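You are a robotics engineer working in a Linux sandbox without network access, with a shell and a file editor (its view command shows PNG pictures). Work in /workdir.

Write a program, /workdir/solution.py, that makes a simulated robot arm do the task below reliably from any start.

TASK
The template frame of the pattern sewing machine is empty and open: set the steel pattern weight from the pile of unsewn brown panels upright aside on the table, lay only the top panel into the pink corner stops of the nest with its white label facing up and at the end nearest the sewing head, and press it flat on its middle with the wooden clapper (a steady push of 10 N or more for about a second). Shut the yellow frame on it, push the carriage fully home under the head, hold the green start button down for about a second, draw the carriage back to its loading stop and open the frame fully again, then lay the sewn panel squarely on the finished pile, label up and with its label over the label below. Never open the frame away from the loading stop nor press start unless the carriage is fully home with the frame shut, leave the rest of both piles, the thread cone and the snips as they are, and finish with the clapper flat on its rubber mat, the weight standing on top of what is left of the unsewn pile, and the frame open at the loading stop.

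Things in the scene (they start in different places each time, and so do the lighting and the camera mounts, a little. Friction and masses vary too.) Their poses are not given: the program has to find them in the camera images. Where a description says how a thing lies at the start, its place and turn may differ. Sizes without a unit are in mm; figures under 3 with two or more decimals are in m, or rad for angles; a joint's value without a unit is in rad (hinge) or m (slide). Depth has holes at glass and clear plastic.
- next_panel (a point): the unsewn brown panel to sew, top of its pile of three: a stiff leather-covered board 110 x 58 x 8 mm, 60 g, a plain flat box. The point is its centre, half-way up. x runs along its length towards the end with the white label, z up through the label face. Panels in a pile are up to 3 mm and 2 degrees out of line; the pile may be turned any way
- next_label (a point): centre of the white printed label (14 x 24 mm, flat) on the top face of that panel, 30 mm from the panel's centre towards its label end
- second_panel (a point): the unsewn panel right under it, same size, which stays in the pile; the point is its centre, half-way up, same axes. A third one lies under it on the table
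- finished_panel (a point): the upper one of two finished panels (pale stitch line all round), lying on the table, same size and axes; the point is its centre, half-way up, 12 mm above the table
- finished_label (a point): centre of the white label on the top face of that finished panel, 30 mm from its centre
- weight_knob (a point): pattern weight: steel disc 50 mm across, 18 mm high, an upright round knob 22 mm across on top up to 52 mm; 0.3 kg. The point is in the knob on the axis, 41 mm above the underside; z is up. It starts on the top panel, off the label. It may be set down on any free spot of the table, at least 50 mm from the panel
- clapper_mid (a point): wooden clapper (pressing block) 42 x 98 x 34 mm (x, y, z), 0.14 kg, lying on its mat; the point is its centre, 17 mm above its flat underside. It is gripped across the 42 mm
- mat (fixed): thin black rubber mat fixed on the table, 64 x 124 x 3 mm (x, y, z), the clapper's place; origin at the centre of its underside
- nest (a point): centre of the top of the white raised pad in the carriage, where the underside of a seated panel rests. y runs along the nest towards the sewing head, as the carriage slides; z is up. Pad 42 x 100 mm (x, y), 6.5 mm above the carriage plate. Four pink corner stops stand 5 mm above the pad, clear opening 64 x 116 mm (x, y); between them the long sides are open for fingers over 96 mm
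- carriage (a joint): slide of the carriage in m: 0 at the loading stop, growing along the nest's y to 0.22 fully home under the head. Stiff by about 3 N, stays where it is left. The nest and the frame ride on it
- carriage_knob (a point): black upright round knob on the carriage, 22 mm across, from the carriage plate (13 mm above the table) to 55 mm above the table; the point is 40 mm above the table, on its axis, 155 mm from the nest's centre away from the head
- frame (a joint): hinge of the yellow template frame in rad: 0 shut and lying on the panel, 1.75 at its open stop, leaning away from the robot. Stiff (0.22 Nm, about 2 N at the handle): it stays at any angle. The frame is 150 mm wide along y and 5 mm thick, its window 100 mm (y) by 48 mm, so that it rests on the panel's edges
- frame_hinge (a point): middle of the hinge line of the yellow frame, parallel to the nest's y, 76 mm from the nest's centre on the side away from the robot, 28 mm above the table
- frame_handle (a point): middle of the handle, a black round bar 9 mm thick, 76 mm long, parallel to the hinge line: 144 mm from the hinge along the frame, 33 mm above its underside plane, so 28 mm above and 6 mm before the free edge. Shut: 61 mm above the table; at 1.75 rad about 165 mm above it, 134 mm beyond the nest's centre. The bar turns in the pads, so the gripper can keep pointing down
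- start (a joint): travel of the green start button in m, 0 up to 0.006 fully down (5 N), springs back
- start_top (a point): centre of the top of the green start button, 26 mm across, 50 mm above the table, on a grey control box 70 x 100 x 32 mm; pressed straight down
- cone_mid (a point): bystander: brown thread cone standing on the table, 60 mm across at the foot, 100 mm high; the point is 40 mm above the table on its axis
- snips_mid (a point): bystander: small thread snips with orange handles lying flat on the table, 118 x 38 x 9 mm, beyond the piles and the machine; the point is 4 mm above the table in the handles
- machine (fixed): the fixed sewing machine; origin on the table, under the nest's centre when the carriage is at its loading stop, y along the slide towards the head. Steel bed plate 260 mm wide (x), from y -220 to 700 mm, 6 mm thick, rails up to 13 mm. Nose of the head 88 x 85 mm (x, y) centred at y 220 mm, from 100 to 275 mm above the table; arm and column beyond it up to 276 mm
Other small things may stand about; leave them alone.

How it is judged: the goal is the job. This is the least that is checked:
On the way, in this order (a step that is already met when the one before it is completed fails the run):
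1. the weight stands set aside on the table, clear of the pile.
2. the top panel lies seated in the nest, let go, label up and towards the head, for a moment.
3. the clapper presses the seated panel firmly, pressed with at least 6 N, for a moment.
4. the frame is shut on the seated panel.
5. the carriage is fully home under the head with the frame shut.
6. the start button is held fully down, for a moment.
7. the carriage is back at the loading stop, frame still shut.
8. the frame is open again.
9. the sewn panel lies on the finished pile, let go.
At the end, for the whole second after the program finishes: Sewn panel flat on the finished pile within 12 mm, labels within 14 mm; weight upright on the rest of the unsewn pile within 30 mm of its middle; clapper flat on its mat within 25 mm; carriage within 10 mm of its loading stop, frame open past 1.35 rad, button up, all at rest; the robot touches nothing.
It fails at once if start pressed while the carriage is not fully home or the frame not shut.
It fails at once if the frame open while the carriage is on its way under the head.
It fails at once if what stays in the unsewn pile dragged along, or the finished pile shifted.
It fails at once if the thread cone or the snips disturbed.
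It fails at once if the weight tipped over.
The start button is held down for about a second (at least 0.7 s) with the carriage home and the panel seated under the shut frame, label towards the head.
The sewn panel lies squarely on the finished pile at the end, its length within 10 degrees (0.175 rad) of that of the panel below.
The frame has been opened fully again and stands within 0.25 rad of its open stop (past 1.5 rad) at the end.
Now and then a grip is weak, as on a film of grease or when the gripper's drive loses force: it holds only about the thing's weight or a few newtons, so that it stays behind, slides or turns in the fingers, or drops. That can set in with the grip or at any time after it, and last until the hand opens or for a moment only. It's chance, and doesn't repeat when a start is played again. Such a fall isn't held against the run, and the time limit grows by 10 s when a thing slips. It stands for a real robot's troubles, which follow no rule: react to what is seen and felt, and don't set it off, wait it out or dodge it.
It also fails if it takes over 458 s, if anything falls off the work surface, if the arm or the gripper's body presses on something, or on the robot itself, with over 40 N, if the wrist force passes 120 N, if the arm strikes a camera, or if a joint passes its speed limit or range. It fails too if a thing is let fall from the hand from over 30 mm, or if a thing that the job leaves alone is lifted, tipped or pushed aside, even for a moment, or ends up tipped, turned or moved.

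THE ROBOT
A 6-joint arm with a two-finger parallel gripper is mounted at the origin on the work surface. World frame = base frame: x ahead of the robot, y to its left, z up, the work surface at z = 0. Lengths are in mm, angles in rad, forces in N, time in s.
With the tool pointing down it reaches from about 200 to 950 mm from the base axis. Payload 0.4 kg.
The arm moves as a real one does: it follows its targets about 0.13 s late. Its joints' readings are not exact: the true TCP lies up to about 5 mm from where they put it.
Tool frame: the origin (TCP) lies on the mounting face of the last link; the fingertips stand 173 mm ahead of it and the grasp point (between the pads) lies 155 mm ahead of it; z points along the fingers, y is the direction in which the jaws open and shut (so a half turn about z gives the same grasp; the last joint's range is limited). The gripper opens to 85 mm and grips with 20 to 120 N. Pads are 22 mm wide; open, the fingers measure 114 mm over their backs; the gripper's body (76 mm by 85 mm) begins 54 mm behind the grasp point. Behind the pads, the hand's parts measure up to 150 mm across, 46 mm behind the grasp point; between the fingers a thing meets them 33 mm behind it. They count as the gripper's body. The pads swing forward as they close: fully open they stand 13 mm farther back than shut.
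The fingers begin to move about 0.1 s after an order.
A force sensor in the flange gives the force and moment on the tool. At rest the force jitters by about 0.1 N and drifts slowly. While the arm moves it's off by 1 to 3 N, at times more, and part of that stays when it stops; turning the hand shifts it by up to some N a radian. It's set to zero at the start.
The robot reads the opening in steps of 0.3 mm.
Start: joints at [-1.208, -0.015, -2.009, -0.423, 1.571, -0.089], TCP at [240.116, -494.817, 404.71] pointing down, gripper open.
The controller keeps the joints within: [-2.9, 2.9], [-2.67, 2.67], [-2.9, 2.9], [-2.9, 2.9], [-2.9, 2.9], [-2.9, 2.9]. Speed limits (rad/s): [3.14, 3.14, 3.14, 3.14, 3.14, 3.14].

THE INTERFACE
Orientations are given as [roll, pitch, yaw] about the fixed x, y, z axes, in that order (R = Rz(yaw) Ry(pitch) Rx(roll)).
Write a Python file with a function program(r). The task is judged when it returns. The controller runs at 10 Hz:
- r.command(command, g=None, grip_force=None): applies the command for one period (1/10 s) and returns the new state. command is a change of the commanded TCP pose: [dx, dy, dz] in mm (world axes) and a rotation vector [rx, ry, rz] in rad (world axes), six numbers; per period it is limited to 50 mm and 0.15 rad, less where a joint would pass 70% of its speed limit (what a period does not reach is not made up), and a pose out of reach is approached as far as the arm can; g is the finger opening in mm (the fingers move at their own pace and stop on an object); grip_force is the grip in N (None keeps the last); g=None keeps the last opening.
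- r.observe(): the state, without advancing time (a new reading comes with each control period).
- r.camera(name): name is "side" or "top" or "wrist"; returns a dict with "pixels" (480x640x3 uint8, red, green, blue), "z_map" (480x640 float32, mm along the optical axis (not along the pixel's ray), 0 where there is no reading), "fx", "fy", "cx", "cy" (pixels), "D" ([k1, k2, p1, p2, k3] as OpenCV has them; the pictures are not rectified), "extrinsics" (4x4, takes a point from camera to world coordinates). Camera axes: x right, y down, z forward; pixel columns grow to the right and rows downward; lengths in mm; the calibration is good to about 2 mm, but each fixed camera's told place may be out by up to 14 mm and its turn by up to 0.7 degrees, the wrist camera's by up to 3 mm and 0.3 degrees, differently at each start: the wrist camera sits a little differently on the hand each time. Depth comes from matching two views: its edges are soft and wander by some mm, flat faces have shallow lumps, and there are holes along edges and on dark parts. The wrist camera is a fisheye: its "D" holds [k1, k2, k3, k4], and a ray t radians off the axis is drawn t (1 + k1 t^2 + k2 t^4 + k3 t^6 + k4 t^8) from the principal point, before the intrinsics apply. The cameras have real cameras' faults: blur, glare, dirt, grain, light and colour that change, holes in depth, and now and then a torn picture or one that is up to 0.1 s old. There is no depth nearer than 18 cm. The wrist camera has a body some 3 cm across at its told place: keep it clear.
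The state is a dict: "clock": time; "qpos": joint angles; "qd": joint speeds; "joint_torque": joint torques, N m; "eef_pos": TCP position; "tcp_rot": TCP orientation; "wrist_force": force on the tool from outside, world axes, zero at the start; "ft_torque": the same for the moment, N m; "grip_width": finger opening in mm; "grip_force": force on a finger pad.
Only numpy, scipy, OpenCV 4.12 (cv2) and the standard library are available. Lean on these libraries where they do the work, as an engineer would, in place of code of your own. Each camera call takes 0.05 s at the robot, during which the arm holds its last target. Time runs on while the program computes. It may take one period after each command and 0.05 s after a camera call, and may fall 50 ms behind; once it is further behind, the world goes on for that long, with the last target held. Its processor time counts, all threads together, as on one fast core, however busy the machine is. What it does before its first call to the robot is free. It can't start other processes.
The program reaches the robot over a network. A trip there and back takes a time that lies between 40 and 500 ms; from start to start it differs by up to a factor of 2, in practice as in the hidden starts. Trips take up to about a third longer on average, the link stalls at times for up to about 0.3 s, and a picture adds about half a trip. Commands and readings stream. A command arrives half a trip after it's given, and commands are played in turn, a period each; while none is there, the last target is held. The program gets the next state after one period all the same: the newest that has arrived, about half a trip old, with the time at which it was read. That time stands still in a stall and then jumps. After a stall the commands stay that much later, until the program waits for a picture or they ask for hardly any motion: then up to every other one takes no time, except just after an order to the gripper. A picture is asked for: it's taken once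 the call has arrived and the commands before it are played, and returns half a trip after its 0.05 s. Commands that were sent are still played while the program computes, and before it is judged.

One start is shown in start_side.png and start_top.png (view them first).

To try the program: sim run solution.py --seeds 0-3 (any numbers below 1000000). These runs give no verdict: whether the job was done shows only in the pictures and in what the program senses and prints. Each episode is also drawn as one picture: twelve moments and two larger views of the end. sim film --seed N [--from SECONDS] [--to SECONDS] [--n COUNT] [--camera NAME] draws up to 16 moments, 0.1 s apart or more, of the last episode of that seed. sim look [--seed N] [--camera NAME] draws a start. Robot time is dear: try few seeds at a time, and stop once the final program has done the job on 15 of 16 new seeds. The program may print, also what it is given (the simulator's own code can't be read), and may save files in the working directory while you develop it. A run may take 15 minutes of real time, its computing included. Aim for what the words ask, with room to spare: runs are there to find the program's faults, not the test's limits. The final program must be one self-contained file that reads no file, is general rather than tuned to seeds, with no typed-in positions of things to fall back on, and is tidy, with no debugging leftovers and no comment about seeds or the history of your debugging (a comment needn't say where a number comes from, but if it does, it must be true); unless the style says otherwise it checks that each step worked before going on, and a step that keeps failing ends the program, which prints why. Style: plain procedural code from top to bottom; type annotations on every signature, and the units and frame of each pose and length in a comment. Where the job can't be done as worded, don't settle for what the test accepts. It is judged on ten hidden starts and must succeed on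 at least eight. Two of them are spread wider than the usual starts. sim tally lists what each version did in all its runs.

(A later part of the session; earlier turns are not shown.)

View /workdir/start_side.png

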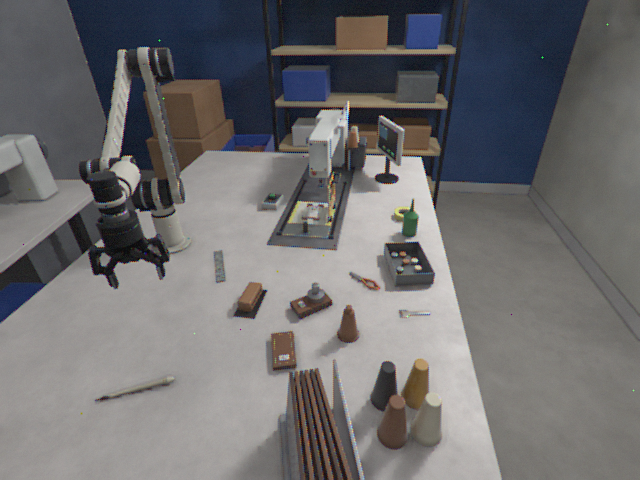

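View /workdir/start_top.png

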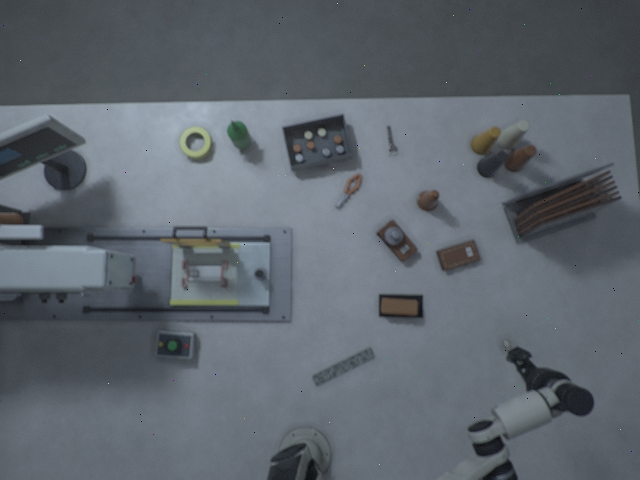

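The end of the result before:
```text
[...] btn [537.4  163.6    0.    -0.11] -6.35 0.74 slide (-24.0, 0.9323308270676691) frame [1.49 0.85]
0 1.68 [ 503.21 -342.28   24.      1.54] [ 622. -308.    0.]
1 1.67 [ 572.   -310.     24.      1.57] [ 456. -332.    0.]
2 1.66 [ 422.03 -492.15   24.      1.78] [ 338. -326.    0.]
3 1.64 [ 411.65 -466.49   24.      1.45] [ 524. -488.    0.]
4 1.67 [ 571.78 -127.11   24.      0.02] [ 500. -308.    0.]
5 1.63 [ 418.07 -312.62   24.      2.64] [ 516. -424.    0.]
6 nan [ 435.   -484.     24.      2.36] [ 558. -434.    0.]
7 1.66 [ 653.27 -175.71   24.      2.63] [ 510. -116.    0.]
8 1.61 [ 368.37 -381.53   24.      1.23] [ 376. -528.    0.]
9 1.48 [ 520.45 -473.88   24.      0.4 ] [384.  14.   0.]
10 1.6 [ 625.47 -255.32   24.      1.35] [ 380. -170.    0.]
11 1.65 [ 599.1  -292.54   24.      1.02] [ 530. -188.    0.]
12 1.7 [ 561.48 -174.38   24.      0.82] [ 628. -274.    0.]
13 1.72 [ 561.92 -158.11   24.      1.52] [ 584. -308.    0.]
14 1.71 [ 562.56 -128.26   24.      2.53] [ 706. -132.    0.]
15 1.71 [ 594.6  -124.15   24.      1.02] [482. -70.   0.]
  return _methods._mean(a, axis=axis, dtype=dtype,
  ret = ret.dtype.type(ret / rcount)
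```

```bash
cd /workdir; cat > dev/v12.py <<'E'
from u import *
import glob,time
exec(open('dev/part1.py').read()+open('dev/part2.py').read())
ims=[];ms=[]
def show(pic,m):
    p,s=fit(pic,CARRIAGE,m,24,.07);a,_=fit_frame(pic,p)
    W=FRAME[:,:3]@Rotation.from_euler('ZY',[p[3],a]).as_matrix().T+to_world(p,HINGE);px=project(pic,W);c=px.mean(0).astype(int)
    im=cv2.warpAffine(pic['pixels'][...,::-1],np.array([[3,0,330-3*c[0]],[0,3,330-3*c[1]]],float),(660,660))
    for q in px: cv2.circle(im,tuple(np.round((q-c)*3+330).astype(int)),1,(0,0,255),-1)
    ims.append(im)
for f in sorted(glob.glob('dev/data/t_*')):
    P=pickle.load(open(f,'rb'));b,m,g=P['b'];survey=make_survey(P['top'])
    if len(ims)<4:
        for k in('n1','n3'):show(P[k],m)
    grey = np.clip(survey.colour.mean(axis=2) * 128, 0, 255).astype(np.uint8)
    so = np.abs(grey / np.maximum(cv2.medianBlur(grey, 61), 1) - 1) > 0.2
    ms.append(np.dstack([ndimage.binary_opening(x) for x in(so,survey.height>5.5,redness(survey.colour)>.04)]).astype('u1')*200+grey[...,None]//5)
L,P=pickle.load(open('dev/data/p1.pkl','rb'))
for k in('nest0','btn'):show(P[k+'_wrist'][0],np.array([558,162,0,-.1]))
cv2.imwrite('dev/a.png',grid(ims,3));cv2.imwrite('dev/b.png',grid(ms,2))
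E
python3 dev/v12.py
```

View /workdir/dev/a.png

View /workdir/dev/b.png

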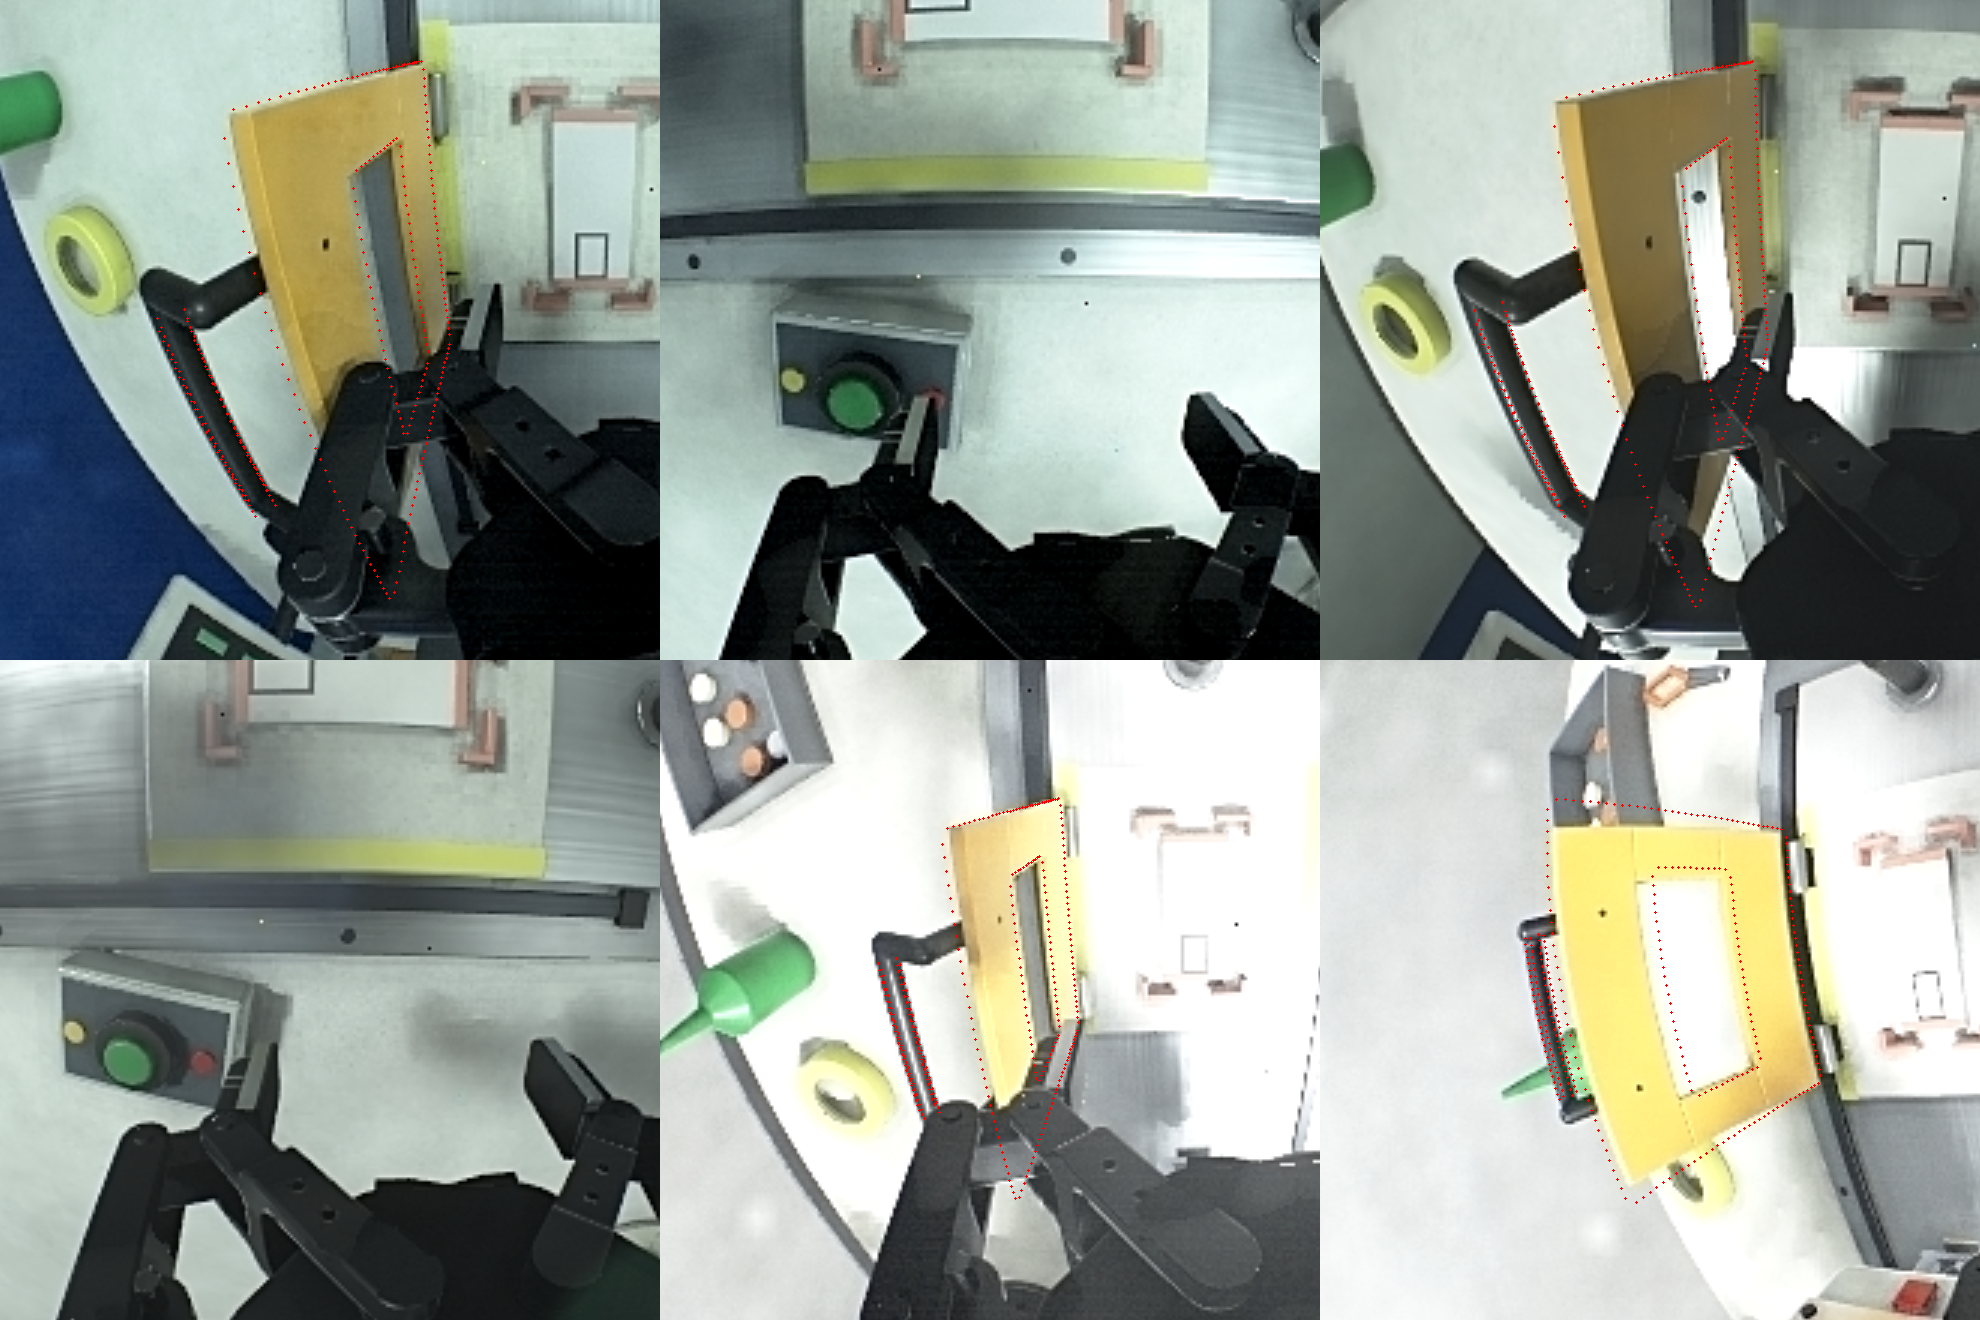

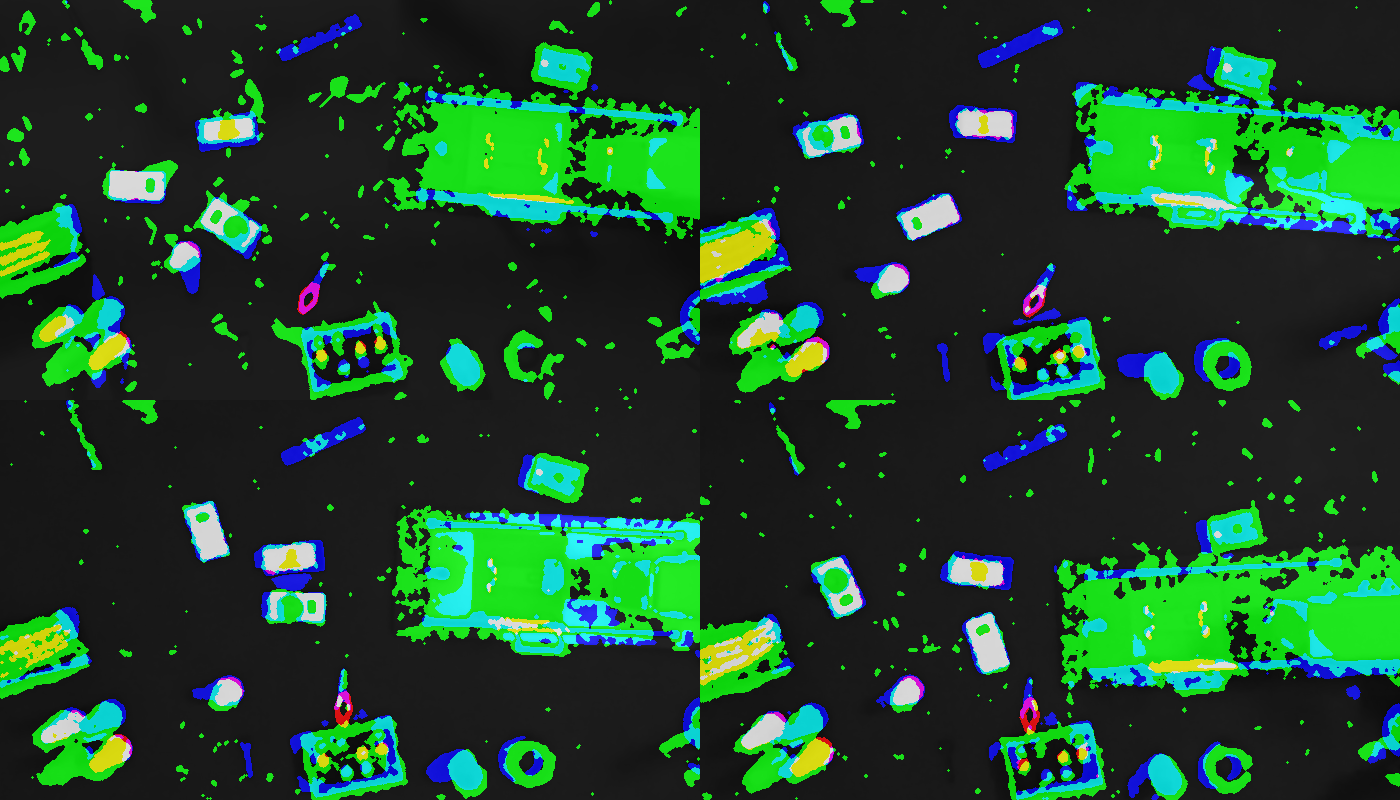

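```bash
cd /workdir; python3 - <<'E'
s=open('dev/part2.py').read()
s=s.replace("rectangle((-78, 0, 2.5), (144, 150), YELLOW, 4)","rectangle((-72, 0, 2.5), (132, 150), YELLOW, 4)")
open('dev/part2.py','w').write(s)
s=open('dev/part1.py').read()
a=s.index("def free_spot")
s=s[:a]+'''def cluttered(survey: Survey) -> Array:
    """True where something lies on the table, by its height, shade or colour."""
    grey = np.clip(cv2.blur(survey.colour.mean(axis=2), (3, 3)) * 128, 0, 255).astype(np.uint8)
    shade = np.abs(grey / np.maximum(cv2.medianBlur(grey, 25), 1) - 1)
    height = cv2.blur(np.where(survey.unseen, 0, survey.height), (5, 5))
    labels, _ = ndimage.label((shade > 0.1) | (height > 6) | (redness(survey.colour) > 0.04))
    return (labels > 0) & (np.bincount(labels.ravel())[labels] > 40)


def free_spot(survey: Survey, nest: Array, near: Array, room: float) -> Array:
    """The bare place (mm, world) short of the machine, with `room` mm all round, that is handiest to `near`."""
    from_base = distance_map(survey, np.zeros(2))
    free = (CELL * ndimage.distance_transform_edt(~cluttered(survey)) > room) & (from_base > 330) & (from_base < 720)
    spots = np.pad(map_places(survey, free)[::7], ((0, 0), (0, 1)))
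    spots = spots[to_local(nest, spots)[:, 1] < -260 - room]
    if len(spots) == 0:
        raise StepFailed("there is no free spot on the table")
    spots = spots[np.argsort(np.linalg.norm(spots[:, :2] - near[:2], axis=1))[:300:5]]
    return min(spots, key=lambda spot: np.linalg.norm(spot[:2] - near[:2]) + 2 * tallest(survey, near, spot, 45))
'''
open('dev/part1.py','w').write(s)
E
cat > dev/v13.py <<'E'
from u import *
import glob,time
exec(open('dev/part1.py').read()+open('dev/part2.py').read())
ims=[]
for i in range(16):
    c=pickle.load(open('dev/data/s%d.pkl'%i,'rb'))[1];s=make_survey(c['top']);m=find_machine(s);b=find_blocks(s)
    im=np.clip(s.colour*150,0,255).astype('u1')[...,::-1].copy();im[cluttered(s),0]=255
    s.height[distance_map(s,b['weight'])<35]=24
    for p,c in((free_spot(s,m,b['unsewn'],80),(0,0,255)),(free_spot(s,m,b['finished'],35),(0,255,0))):
        cv2.circle(im,tuple(((p[:2]-MAP_LOW)/2).astype(int)[::-1].tolist()),12,c,2)
    ims.append(im[:,:480])
cv2.imwrite('dev/a.png',grid(ims,4))
L,P=pickle.load(open('dev/data/p1.pkl','rb'))
for k in('nest0','nest1','btn'):
    pic=P[k+'_wrist'][0];p,s=fit(pic,CARRIAGE,np.array([548,162,0,-.1]),24,.07);print(fit_frame(pic,p))
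E
python3 dev/v13.py
cat > dev/part3.py <<'E'


# ---------------------------------------------------------- getting about

@dataclass
class Cell:
    """What is known about the workplace."""
    survey: Survey
    nest: Array             # pose of the nest's frame, world; its z is the table's height there
    slide: float = 0.0      # of the carriage from its loading stop, mm
    frame: float = 0.0      # of the frame from shut, rad


def in_machine(cell: Cell, place: Array) -> bool:
    """Whether a place (mm, world) is so near the frame or the head that the hand must not turn there."""
    x, y, _ = to_local(cell.nest, place[:3])
    return bool(x > -100 and y > -140)


def travel(arm: Arm, cell: Cell, target: Array, yaw: float, level: float = CRUISE) -> None:
    """Take the TCP to a target (mm, world) at height `level`, by the gate where the machine needs it."""
    level = max(level, target[2])
    if arm.pos[2] < level:
        move_to_height(arm, level)
    leaving, entering = in_machine(cell, arm.pos), in_machine(cell, target)
    gate = np.append(to_world(cell.nest, GATE)[:2], level)
    if leaving != entering or (leaving and abs(yaw - arm.yaw) > 0.3):
        if leaving:
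            move(arm, np.append(gate[:2], arm.pos[2]))
        if entering:
            move(arm, gate, yaw)
    move(arm, np.append(target[:2], level), yaw)
    move(arm, target)


def nearest_yaw(arm: Arm, place: Array, yaw: float, period: float) -> float:
    """The allowed heading yaw + k * period over a place (mm, world) that needs the least turn."""
    return min(wrist_yaws(place, yaw, period), key=lambda option: abs(option - arm.yaw))


def headroom(cell: Cell, place: Array, tips: float, yaw: float) -> float:
    """Least gap (mm) under the camera and the knuckles with the fingertips at height `tips` over a place."""
    hand = np.array([*place[:2], tips, yaw])
    parts = to_world(hand, [(CAMERA[0], -CAMERA[1], 120), (0, 52, 55), (0, -52, 55)])
    return min(part[2] - tallest(cell.survey, part, part, 26) for part in parts)


def view_from_above(arm: Arm, cell: Cell, place: Array) -> Picture:
    """A wrist picture of a place (mm, world): from straight above, or in the machine past the fingers."""
    if in_machine(cell, place):
        x, y, _ = to_local(cell.nest, place[:3])
        target, yaw = to_world(cell.nest, (min(x, 0), y, 0)), nearest_yaw(arm, place, cell.nest[3] + np.pi / 2, np.pi)
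    else:
        yaw = float(np.arctan2(place[1], place[0]))
        target = to_world(np.array([*place[:3], yaw]), (-CAMERA[0], CAMERA[1], 0))
    travel(arm, cell, np.append(target[:2], CRUISE), yaw)
    return snap(arm)


def fit_thing(picture: Picture, thing: Thing, guess: Array, reach: float, turn: float) -> tuple[Array, float]:
    """Like `fit`, but a panel is tried with its label at either end."""
    ends = (0.0, np.pi) if thing is PANEL else (0.0,)
    return max((fit(picture, thing.model, guess + (0, 0, 0, end), reach, 0.0 if thing is WEIGHT else turn)
                for end in ends), key=lambda found: found[1])


def locate(arm: Arm, cell: Cell, thing: Thing, guess: Array, reach: float = 14.0, turn: float = 0.15) -> Array:
    """Pose (world) of a thing within `reach` mm and `turn` rad of a guess."""
    for attempt in range(TRIES):
        pose, shown = fit_thing(view_from_above(arm, cell, guess), thing, guess, reach, turn)
        if shown < 0.75 - 0.04 * attempt:
            reach, turn = min(reach + 20, 70), min(2 * turn, np.pi / 2)
        elif np.linalg.norm(pose[:2] - guess[:2]) < 12:
            return pose
        else:
            guess, reach, turn = pose, 14.0, 0.15
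    raise StepFailed(f"the {thing.name} cannot be found")


def touch(arm: Arm, cell: Cell, place: Array, yaw: float, doubt: float) -> float:
    """Height (mm, world) of a surface within `doubt` mm of a place, felt with the shut fingers."""
    step(arm, opening=0.0)
    travel(arm, cell, np.append(place[:2], place[2] + TIP + doubt + 1), yaw)
    set_fingers(arm, 0.0)
    brisk = max(2 * doubt - 14, 0.0)
    contact = feel(arm, DOWN, 2 * brisk, 2 * doubt + 3 - brisk, 2.5)
    if contact is None:
        raise StepFailed("the fingers met nothing where a surface was seen")
    return float(contact[2] - TIP)


# -------------------------------------------------------------- setting up

def survey_cell(arm: Arm) -> tuple[Cell, dict[str, Array]]:
    """Park the arm and find everything roughly; returns the poses (world) of the loose things and the button."""
    move(arm, PARK)
    pause(arm, 6)
    for _ in range(TRIES):
        survey = make_survey(arm.r.camera("top"))
        places = find_blocks(survey)
        if len(places) == 4:
            cell = Cell(survey, find_machine(survey))
            places["button"] = find_button(survey)
            step(arm)
            arm.pos = arm.state["eef_pos"].copy()
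            return cell, places
    raise StepFailed(f"the top camera shows only {sorted(places)}")


def calibrate(arm: Arm, cell: Cell, pile: Array) -> Array:
    """Correct the wrist camera's mount on the finished pile's label; returns the pile's pose (world).

    The label's height is felt on the table beside it, and it is seen from straight
    above and then with the hand over it at headings a third of a turn apart.
    """
    spot = free_spot(cell.survey, cell.nest, pile, 35)
    radial = float(np.arctan2(pile[1], pile[0]))
    table = touch(arm, cell, spot, radial, 6)
    step(arm, opening=85.0)
    pile = locate(arm, cell, PANEL, pile + (0, 0, table, 0), 26)
    label = to_world(pile, (30, 0, 0))
    views = []
    for turn in (None, 0.0, -2.1, 2.1):
        if turn is not None:
            move(arm, np.append(label[:2], CRUISE - 15), radial + turn)
        for _ in range(TRIES):
            picture = snap(arm)
            pose, shown = fit(picture, LABEL, pile, 10, 0)
            if shown > 0.85:
                views.append((picture, project(picture, to_world(pose, [(30, 0, 0)]))[0]))
                break
        else:
            raise StepFailed("the finished pile's label cannot be seen")

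    def misfit(values: Array) -> Array:
        """Pixel errors and priors for a mount (6 values) and the label's place (x, y in mm, world)."""
        place = np.array([[*values[6:], label[2]]])
        errors = [project(remounted(picture, values[:6]), place)[0] - pixel for picture, pixel in views]
        return np.concatenate([np.ravel(errors) / 0.2, values[:3] / 2.0, values[3:6] / 0.003])

    solution = optimize.least_squares(misfit, np.r_[np.zeros(6), label[:2]], loss="soft_l1", x_scale="jac").x
    arm.mount = solution[:6]
    pile[:2] += solution[6:] - label[:2]
    return pile


def view_frame(arm: Arm, cell: Cell) -> Picture:
    """A wrist picture of the carriage from high enough to clear the frame at any angle."""
    step(arm, opening=BAR_OPENING)
    travel(arm, cell, to_world(cell.nest, (25, -10, 368)), cell.nest[3] - np.pi / 2)
    return snap(arm)


def read_frame(arm: Arm, cell: Cell) -> None:
    """Measure the frame's angle."""
    for _ in range(TRIES):
        cell.frame, shown = fit_frame(view_frame(arm, cell), cell.nest)
        if shown > 0.4:
            return
    raise StepFailed("the frame cannot be seen")


def read_carriage(arm: Arm, cell: Cell, reach: float) -> None:
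    """Measure the nest's pose, known within `reach` mm, and the slide, from where the hand is."""
    for _ in range(TRIES):
        picture = snap(arm)
        nest, shown = fit(picture, CARRIAGE, cell.nest, reach, reach / 250)
        stop, stop_shown = fit_slide(picture, BED_END, nest, -70, 8)
        if shown > 0.4 and stop_shown > 0.5:
            cell.nest, cell.slide = nest, -stop
            return
    raise StepFailed("the carriage cannot be seen")


def measure_machine(arm: Arm, cell: Cell) -> None:
    """Measure the empty machine, and make room for the hand if the frame leans over the nest."""
    view_frame(arm, cell)
    read_carriage(arm, cell, 24)
    read_frame(arm, cell)
    if cell.frame < 1.56:
        slide_carriage(arm, cell, 0.0)
        swing_frame(arm, cell, FULLY_OPEN)
    yaw = cell.nest[3] - np.pi / 2
    cell.nest[2] = touch(arm, cell, to_world(cell.nest, (0, 0, PAD_TOP)), yaw, 5) - PAD_TOP
    step(arm, opening=PANEL.opening)
    move_to_height(arm, 250)
    read_carriage(arm, cell, 6)


# ---------------------------------------------------------------- carrying

def holding(arm: Arm, width: float) -> bool:
    """Whether the fingers stand on something of a width (mm)."""
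    return abs(arm.state["grip_width"] - width) < 4.5


def hand_height(thing: Thing, top: float) -> float:
    """TCP height (mm, world) that holds a thing with its top at height `top`."""
    return top - thing.depth + reach_of_tips(thing.width)


def grasp_yaws(arm: Arm, cell: Cell, thing: Thing, pose: Array, goal: Array) -> tuple[float, float]:
    """Headings (rad) of the hand for taking a thing at a pose and for putting it at a goal."""
    def cost(yaws: tuple[float, float]) -> float:
        """Turning, and much more for a lack of room."""
        room = min(headroom(cell, place, place[2] - thing.depth, yaw) for place, yaw in zip((pose, goal), yaws)
                   if not in_machine(cell, place) or place is goal and in_machine(cell, pose))
        return abs(yaws[0] - arm.yaw) + abs(yaws[1] - yaws[0]) + max(20 - room, 0)

    return min(((take, put) for take in wrist_yaws(pose, pose[3], min(thing.symmetry, np.pi))
                for put in wrist_yaws(goal, goal[3] + take - pose[3], thing.symmetry)), key=cost)


def take(arm: Arm, cell: Cell, thing: Thing, pose: Array, yaw: float) -> bool:
    """Grip a thing at a pose (world) and lift it a little; True if it is then in the hand."""
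    step(arm, opening=thing.opening, force=thing.grip)
    height = hand_height(thing, pose[2])
    travel(arm, cell, np.append(pose[:2], height + thing.depth + 2), yaw)
    set_fingers(arm, thing.opening)
    if feel(arm, DOWN, thing.depth + 2, 0, 6) is None:
        set_fingers(arm, 0.0, thing.grip)
        if holding(arm, thing.width):
            pause(arm, 2)
            move_to_height(arm, height + thing.depth + 8, 40)
            settle(arm)
    return holding(arm, thing.width)


def carry(arm: Arm, cell: Cell, thing: Thing, goal: Array, yaw: float) -> Array | None:
    """Carry the held thing to above a goal (world), no higher than the way needs.

    Returns None, or the place (mm, world) where the fingers lost it.
    """
    leaving, entering = in_machine(cell, arm.pos), in_machine(cell, goal)
    gate = to_world(cell.nest, GATE)
    ends = (gate if leaving else arm.pos, gate if entering else goal)
    highest = max(tallest(cell.survey, *ends, thing.radius + 15) if not leaving or not entering else 0,
                  KNOB[2] * (leaving or entering), goal[2] + 8 - 0.3 * thing.height)
    level = max(hand_height(thing, 1.1 * highest + 10 + thing.height), arm.pos[2])
    arm.trail.clear()
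    travel(arm, cell, np.append(goal[:2], level), yaw, level)
    settle(arm)
    return next((place for place, width in arm.trail if width < thing.width - 4.5), None)


def lower(arm: Arm, thing: Thing, top: float, hanging: float = 0.0) -> float | None:
    """Lower the held thing until it stands with its top at about `top` (mm, world).

    It may have slid down in the fingers or hang askew by `hanging` mm, so the way
    is felt.  Returns by how many mm it stood higher than expected, or None.
    """
    height = hand_height(thing, top)
    start = min(height + thing.depth + 3 + hanging, arm.pos[2])
    move_to_height(arm, start, 80)
    contact = feel(arm, DOWN, start - height - 2, 7, 5.5 if thing is WEIGHT else 4.0)
    return None if contact is None else float(contact[2] - height)


def let_go(arm: Arm, thing: Thing) -> None:
    """Open the fingers and raise them clear."""
    set_fingers(arm, thing.opening)
    move_to_height(arm, CRUISE)


def lay_panel(arm: Arm, goal: Array) -> None:
    """Lay the held panel at a goal (world) just below, allowing for how it sits in the fingers."""
    pinch = np.array([*arm.pos[:2], arm.pos[2] - hand_height(PANEL, 0.0), goal[3]])
    shift, pitch, shown = fit_held_panel(snap(arm), pinch)
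    if shown < 0.5:
        shift, pitch = 0.0, 0.0
    move(arm, arm.pos - shift * heading(goal[3]))
    hanging = (55 + abs(shift)) * abs(np.sin(pitch))
    lower(arm, PANEL, goal[2], hanging)
    if hanging > 4:
        feel(arm, DOWN, max(arm.pos[2] - hand_height(PANEL, goal[2]) - 2, 0), 3, 14)


def find_again(arm: Arm, cell: Cell, thing: Thing, guess: Array) -> Array:
    """Pose (world) of a thing that was lost near a guess, its height felt with the fingers."""
    pose = locate(arm, cell, thing, guess, 44, 0.8)
    under = tallest(cell.survey, pose, pose, thing.radius / 2)
    yaw = nearest_yaw(arm, pose, arm.yaw, 2 * np.pi) if in_machine(cell, pose) else float(np.arctan2(pose[1], pose[0]))
    pose[2] = touch(arm, cell, np.append(pose[:2], min(under, 60) / 2 + thing.height), yaw, min(under, 60) / 2 + 10)
    step(arm, opening=thing.opening)
    return locate(arm, cell, thing, pose)


def fetch(arm: Arm, cell: Cell, thing: Thing, pose: Array, goal: Array) -> None:
    """Take a thing from a pose and hold it above a goal (world), taking it again if it slips."""
    for _ in range(TRIES):
        take_yaw, put_yaw = grasp_yaws(arm, cell, thing, pose, goal)
        if not take(arm, cell, thing, pose, take_yaw):
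            print(f"the {thing.name} stayed behind")
            let_go(arm, thing)
            pose = locate(arm, cell, thing, pose)
            continue
        lost = carry(arm, cell, thing, goal, put_yaw)
        if lost is None:
            return
        print(f"the {thing.name} was dropped")
        let_go(arm, thing)
        pose = find_again(arm, cell, thing, np.array([*lost[:2], thing.height + 5, pose[3] + lost[3] - take_yaw]))
    raise StepFailed(f"the {thing.name} keeps slipping")


def put_down(arm: Arm, cell: Cell, thing: Thing, goal: Array, slack: float, skew: float) -> Array:
    """Put the thing held above a goal down within `slack` mm and `skew` rad of it; returns its pose (world)."""
    for _ in range(TRIES):
        if thing is PANEL:
            lay_panel(arm, goal)
        else:
            lower(arm, thing, goal[2])
        let_go(arm, thing)
        pose, shown = fit_thing(snap(arm), thing, goal, 14, 0.15)
        if shown < 0.75 or not lies_at(thing, pose, goal, slack, skew):
            pose = locate(arm, cell, thing, goal, 30, 0.4)
        if lies_at(thing, pose, goal, slack, skew):
            return pose
        print(f"the {thing.name} lies badly")
        fetch(arm, cell, thing, find_again(arm, cell, thing, pose), goal)
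    raise StepFailed(f"the {thing.name} cannot be put in its place")


def lies_at(thing: Thing, pose: Array, goal: Array, slack: float, skew: float) -> bool:
    """Whether a pose is within `slack` mm, along and across, and `skew` rad of a goal."""
    return bool(np.abs(to_local(goal, pose[:3])[:2]).max() < slack
                and abs(wrap(pose[3] - goal[3], thing.symmetry)) < skew)


def press_panel(arm: Arm, cell: Cell, clapper: Array, seat: Array) -> None:
    """Press the middle of the panel at `seat` with the clapper from pose `clapper` (world), and keep hold of it."""
    goal = seat + (0, 0, CLAPPER.height, 0)
    for _ in range(TRIES):
        fetch(arm, cell, CLAPPER, clapper, goal)
        height = hand_height(CLAPPER, goal[2])
        high = lower(arm, CLAPPER, goal[2])
        if high is not None and abs(high) < 5:
            pause(arm, 4)
            move(arm, arm.pos - 2 * DOWN)
            settle(arm)
            rest = mean_force(arm)[2]
            move_to_height(arm, height + high - PRESS / STIFFNESS)
            settle(arm)
            since = None
            for _ in range(60):
                push = arm.state["wrist_force"][2] - rest
                step(arm, DOWN * np.clip(0.06 * (PRESS - push) / STIFFNESS, -0.1, 0.1))
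                since = None if push < 11 else since or arm.state["clock"]
                if arm.state["eef_pos"][2] < height + high - 4:
                    break
                if since and arm.state["clock"] > since + 1.0:
                    move_to_height(arm, height + CLAPPER.depth + 8, 40)
                    settle(arm)
                    if holding(arm, CLAPPER.width):
                        return
                    break
        print("the clapper slipped")
        let_go(arm, CLAPPER)
        clapper = find_again(arm, cell, CLAPPER, goal)
    raise StepFailed("the panel cannot be pressed")


# ------------------------------------------------------------- the machine

def bar_hold(cell: Cell, angle: float) -> Array:
    """TCP position (mm, world) that holds the handle with the frame at an angle (rad)."""
    return to_world(cell.nest, HINGE + Rotation.from_euler("y", angle).apply(BAR) + (0, 0, TIP - 14))


def swing_held_frame(arm: Arm, cell: Cell, target: float) -> bool:
    """Swing the gripped frame to a stop at angle `target` (rad); True if the stop was felt there."""
    start = cell.frame
    near = max(start, target - 0.04) if target > 0 else min(start, 0.2)
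    rest = mean_force(arm, 2)
    give = 0.0
    for share in ease(abs(near - start) * 28):
        angle = start + share * (near - start)
        outward = bar_hold(cell, angle) - (0, 0, TIP - 14) - to_world(cell.nest, HINGE)
        outward /= np.linalg.norm(outward)
        load = arm.state["wrist_force"] - rest
        give = float(np.clip(give + 0.005 * load @ outward, -4, 4))
        step(arm, bar_hold(cell, angle) + give * outward - arm.pos)
        if np.linalg.norm(load) > 45 or not holding(arm, BAR_WIDTH):
            return False
    way = bar_hold(cell, target) - bar_hold(cell, near - 1e-3 * np.sign(target - 1))
    length = float(np.linalg.norm(way))
    contact = feel(arm, way / length, max(length - 3, 0), 9, 8)
    return bool(contact is not None and holding(arm, BAR_WIDTH)
                and abs((contact - bar_hold(cell, target)) @ way) / length < 5)


def swing_frame(arm: Arm, cell: Cell, target: float) -> None:
    """Shut the frame (target 0) or open it fully (rad) by its handle."""
    if target > 0 and cell.slide > 5:
        raise StepFailed("the frame must not be opened away from the loading stop")
    for _ in range(TRIES):
        hold = bar_hold(cell, cell.frame)
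        step(arm, opening=BAR_OPENING, force=20.0)
        travel(arm, cell, hold - 22 * DOWN, cell.nest[3] - np.pi / 2, 368 if cell.frame > 0.1 else CRUISE)
        set_fingers(arm, BAR_OPENING)
        felt = False
        if feel(arm, DOWN, 22, 0, 8) is None:
            set_fingers(arm, 0.0, 20.0)
            felt = holding(arm, BAR_WIDTH) and swing_held_frame(arm, cell, target)
        set_fingers(arm, BAR_OPENING)
        move(arm, arm.pos - 30 * DOWN, speed=60)
        read_frame(arm, cell)
        if abs(cell.frame - target) < (0.07 if felt else 0.05 * (target > 0)):
            cell.frame = cell.frame if target > 0 else 0.0
            return
        print(f"the frame stands at {cell.frame:.2f} rad")
    raise StepFailed("the frame cannot be " + ("opened" if target > 0 else "shut"))


def slide_carriage(arm: Arm, cell: Cell, target: float) -> None:
    """Slide the carriage by its knob to the loading stop (target 0) or home (mm), and feel the stop."""
    if target > 0 and cell.frame > 0:
        raise StepFailed("the carriage must not go under the head with the frame open")
    way = heading(cell.nest[3] + np.pi / 2) * (1 if target > 0 else -1)
    for _ in range(TRIES):
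        bed = slid(cell.nest, -cell.slide)
        hold = to_world(cell.nest, KNOB + (0, 0, TIP - 25))
        length = abs(target - cell.slide)
        step(arm, opening=42.0, force=25.0)
        travel_to_knob(arm, cell, hold - 28 * DOWN)
        set_fingers(arm, 42.0)
        contact = None
        if feel(arm, DOWN, 28, 0, 8) is None:
            set_fingers(arm, 0.0, 25.0)
            if holding(arm, KNOB_WIDTH):
                quick = max(length - 9, 0)
                move(arm, hold + quick * way, speed=70)
                contact = feel(arm, way, max(length - quick - 3, 0), 12, 11)
                settle(arm)
        felt = contact is not None and holding(arm, KNOB_WIDTH) and abs((contact - hold) @ way - length) < 7
        set_fingers(arm, 42.0)
        move_to_height(arm, CRUISE)
        if felt:
            cell.nest = slid(cell.nest, np.sign(target - 1) * ((contact - hold) @ way))
            cell.slide = target
            return
        cell.slide, shown = fit_slide(snap(arm), KNOB_TOP, bed, -8, STROKE + 8)
        if shown < 0.5:
            raise StepFailed("the carriage's knob cannot be seen")
        cell.nest = slid(bed, cell.slide)
        print(f"the carriage stands at {cell.slide:.0f} mm")
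    raise StepFailed("the carriage does not reach its stop")


def travel_to_knob(arm: Arm, cell: Cell, target: Array) -> None:
    """Take the TCP to a target (mm, world) over the knob, with the jaws along the slide."""
    if cell.frame > 0:
        travel(arm, cell, target, cell.nest[3])
    else:
        move(arm, np.append(target[:2], CRUISE), cell.nest[3])
        move(arm, target)


def press_start(arm: Arm, cell: Cell, guess: Array) -> None:
    """Hold the start button, near pose `guess` (world), fully down for a second."""
    if cell.frame > 0 or cell.slide != STROKE:
        raise StepFailed("start must not be pressed unless the carriage is home with the frame shut")
    yaw = cell.nest[3] - np.pi / 2
    move(arm, np.append(guess[:2], CRUISE), yaw)
    for _ in range(TRIES):
        button, shown = fit(snap(arm), BUTTON, np.array([*guess[:2], cell.nest[2] + 50, 0]), 26, 0)
        if shown > 0.7:
            break
    else:
        raise StepFailed("the start button cannot be found")
    step(arm, opening=0.0)
    move(arm, np.append(button[:2], arm.pos[2]))
    move_to_height(arm, button[2] + TIP + 4)
    set_fingers(arm, 0.0)
    rest = mean_force(arm)[2]
    contact = feel(arm, DOWN, 6, 9, 9)
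    if contact is None or abs(contact[2] - (button[2] + TIP - 6)) > 4:
        raise StepFailed("the start button did not go down to its stop")
    move_to_height(arm, contact[2] - 12 / STIFFNESS)
    since = arm.state["clock"]
    while arm.state["clock"] < since + 0.7:
        step(arm)
    pushed = arm.state["wrist_force"][2] - rest > 6
    move_to_height(arm, CRUISE)
    if not pushed:
        raise StepFailed("the start button was not held down")


# ----------------------------------------------------------------- the job

def seat_pose(cell: Cell) -> Array:
    """Pose (world) of a panel seated in the nest, label towards the head."""
    return np.append(to_world(cell.nest, (0, 0, PAD_TOP + PANEL.height)), cell.nest[3] + np.pi / 2)


def sew_panel(arm: Arm) -> None:
    """The whole job, step by step."""
    cell, places = survey_cell(arm)
    survey = cell.survey
    finished = calibrate(arm, cell, places["finished"])
    error = finished - places["finished"]
    survey.shift = error[:2]
    for pose in (cell.nest, *places.values()):
        pose[:3] += error[:3]

    weight = locate(arm, cell, WEIGHT, places["weight"])
    survey.height[distance_map(survey, weight) < 36] = 24
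    spot = np.append(free_spot(survey, cell.nest, weight, 80) + (0, 0, error[2] + WEIGHT.height), 0.0)
    fetch(arm, cell, WEIGHT, weight, spot)
    weight = put_down(arm, cell, WEIGHT, spot, 15, np.pi)
    survey.height[distance_map(survey, weight) < 28] = WEIGHT.height
    print("weight set aside")

    measure_machine(arm, cell)
    unsewn = locate(arm, cell, PANEL, places["unsewn"])
    unsewn[2] = touch(arm, cell, unsewn, grasp_yaws(arm, cell, PANEL, unsewn, seat_pose(cell))[0], 4)
    move(arm, arm.pos - 12 * DOWN)
    fetch(arm, cell, PANEL, unsewn, seat_pose(cell))
    panel = put_down(arm, cell, PANEL, seat_pose(cell), 3.6, 0.06)
    print("panel seated")

    mat = locate(arm, cell, CLAPPER, places["clapper"])
    press_panel(arm, cell, mat, panel)
    return_clapper(arm, cell, mat)
    print("panel pressed")

    read_frame(arm, cell)
    swing_frame(arm, cell, 0.0)
    slide_carriage(arm, cell, STROKE)
    press_start(arm, cell, places["button"])
    slide_carriage(arm, cell, 0.0)
    swing_frame(arm, cell, FULLY_OPEN)
    print("panel sewn")

    on_finished = finished + (0, 0, PANEL.height, 0)
    step(arm, opening=PANEL.opening)
    fetch(arm, cell, PANEL, locate(arm, cell, PANEL, seat_pose(cell)), on_finished)
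    put_down(arm, cell, PANEL, on_finished, 5, 0.08)
    print("panel on the finished pile")

    on_unsewn = unsewn + (0, 0, WEIGHT.height - PANEL.height, 0)
    weight = locate(arm, cell, WEIGHT, weight)
    survey.height[distance_map(survey, weight) < 36] = 0
    fetch(arm, cell, WEIGHT, weight, on_unsewn)
    put_down(arm, cell, WEIGHT, on_unsewn, 10, np.pi)
    print("weight back on the pile")


def return_clapper(arm: Arm, cell: Cell, mat: Array) -> None:
    """Put the held clapper back at its pose (world) on the mat."""
    yaw = max(wrist_yaws(mat, mat[3], np.pi),
              key=lambda option: min(headroom(cell, mat, mat[2] - CLAPPER.depth, option), 20) - abs(option - arm.yaw))
    lost = carry(arm, cell, CLAPPER, mat, yaw)
    if lost is not None:
        print("the clapper was dropped")
        let_go(arm, CLAPPER)
        fetch(arm, cell, CLAPPER, find_again(arm, cell, CLAPPER, np.array([*lost[:2], CLAPPER.height + 5, lost[3]])), mat)
    put_down(arm, cell, CLAPPER, mat, 8, 0.2)


def program(r: Any) -> None:
    """Do the job, or say why it had to be given up."""
    state = r.observe()
    arm = Arm(r, state, np.array(state["eef_pos"], float), float(state["tcp_rot"][2]))
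    try:
        sew_panel(arm)
    except StepFailed as reason:
        print(f"Given up: {reason}.")
    settle(arm)
E
python3 - <<'E'
s=open('/workdir/dev/part1.py').read()
s=s.replace('''    mount: Array = field(default_factory=lambda: np.zeros(6))
''','''    mount: Array = field(default_factory=lambda: np.zeros(6))
    # Readings since the list was last cleared: TCP pose (world) and finger opening (mm).
    trail: list[tuple[Array, float]] = field(default_factory=list)
''')
s=s.replace('''    arm.yaw += turn
''','''    arm.yaw += turn
    arm.trail.append((np.append(arm.state["eef_pos"], arm.state["tcp_rot"][2]), arm.state["grip_width"]))
''')
s=s.replace("STIFFNESS = 14.0 ","PRESS = 16.0                       # N of the clapper on the panel\nSTIFFNESS = 14.0 ")
open('/workdir/dev/part1.py','w').write(s)
s=open('/workdir/dev/part2.py').read()
s=s.replace("KNOB_TOP = ","KNOB_WIDTH = 22.0\nBAR_WIDTH = 9.0\nBAR_OPENING = 24.0                      # of the fingers round the handle\nKNOB_TOP = ")
open('/workdir/dev/part2.py','w').write(s)
E
cat dev/part1.py dev/part2.py dev/part3.py > solution.py
cat > dev/hook.py <<'E'


# ---- development recorder
import pickle as _pk, functools as _ft
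_LOG=[];_PICS=[];_EV=[];_ARM=[None];_STACK=[]
def _fmt(x):
    if isinstance(x,np.ndarray): return np.array2string(x,precision=3 if x.size==6 else 2,suppress_small=True) if x.size<9 else '.'
    if isinstance(x,tuple): return '('+', '.join(map(_fmt,x))+')'
    if isinstance(x,float): return '%.3f'%x
    if isinstance(x,Thing): return x.name
    if isinstance(x,(Arm,Cell,Survey,dict)): return '.'
    return str(x)
def _wrapf(n):
    f=globals()[n]
    def g(*a,**k):
        t0=_LOG[-1][0]['clock'] if _LOG else 0;i0=len(_LOG);_STACK.append(n)
        try: o=f(*a,**k)
        finally: _STACK.pop()
        ex=''
        if len(_LOG)>i0+2:
            F=np.array([l[0]['wrist_force'] for l in _LOG[i0:]]);ex=' dFz%.0f dF%.0f w%.1f'%(np.abs(F[:,2]).max(),np.linalg.norm(F-F[0],axis=1).max(),_LOG[-1][0]['grip_width'])
        if n=='calibrate': ex+=' mount'+_fmt(a[0].mount)
        _EV.append('%6.1f-%6.1f p%d %s%s(%s) -> %s%s'%(t0,_LOG[-1][0]['clock'] if _LOG else 0,len(_PICS)-1,'  '*len(_STACK),n,','.join(x for x in map(_fmt,a) if x!='.'),_fmt(o),ex))
        return o
    globals()[n]=g
for _n in 'fit fit_slide fit_frame fit_held_panel feel touch locate calibrate take carry lower put_down press_panel swing_held_frame swing_frame slide_carriage press_start find_again measure_machine'.split(): _wrapf(_n)
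class _R:
    def __init__(s,r): s.r=r
    def observe(s): return s.r.observe()
    def command(s,c,g=None,f=None):
        c,g,f=_fault(c,g,f)
        st=s.r.command(c,g,f);_LOG.append((st,c,g,f,tuple(_STACK)));return st
    def camera(s,n):
        p=s.r.camera(n);_PICS.append({k:v for k,v in p.items() if k!='z_map' or n=='top'});return p
def _fault(c,g,f): return c,g,f
_program=program
def program(r):
    try: _program(_R(r))
    finally:
        end=r.camera('top');key=int(abs(end['extrinsics'][0,3])*1000)%100000;_PICS.append(end)
        _pk.dump((_LOG,_PICS,_EV),open('/workdir/dev/data/r_%d.pkl'%key,'wb'));open('/workdir/dev/data/r_%d.txt'%key,'w').write('\n'.join(_EV)+'\n');print('KEY',key)
E
cat > dev/go.sh <<'E'
#!/bin/bash
# usage: go.sh seeds [extra hook]
cd /workdir; cat solution.py dev/hook.py $2 > dev/run.py; sim run dev/run.py --seeds $1 > dev/last.log; cat dev/last.log
awk '/^seed [0-9]+: /{s=$2; sub(":","",s)} /KEY/{print s,$2}' dev/last.log | while read s k; do mv dev/data/r_$k.pkl dev/data/run$s.pkl; mv dev/data/r_$k.txt dev/data/run$s.txt; done
E
chmod +x dev/go.sh
```

View /workdir/dev/a.png

```text
(1.6340000000000001, 0.5559006211180124)
(1.59, 0.4720496894409938)
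(1.6300000000000001, 0.9130434782608695)
```

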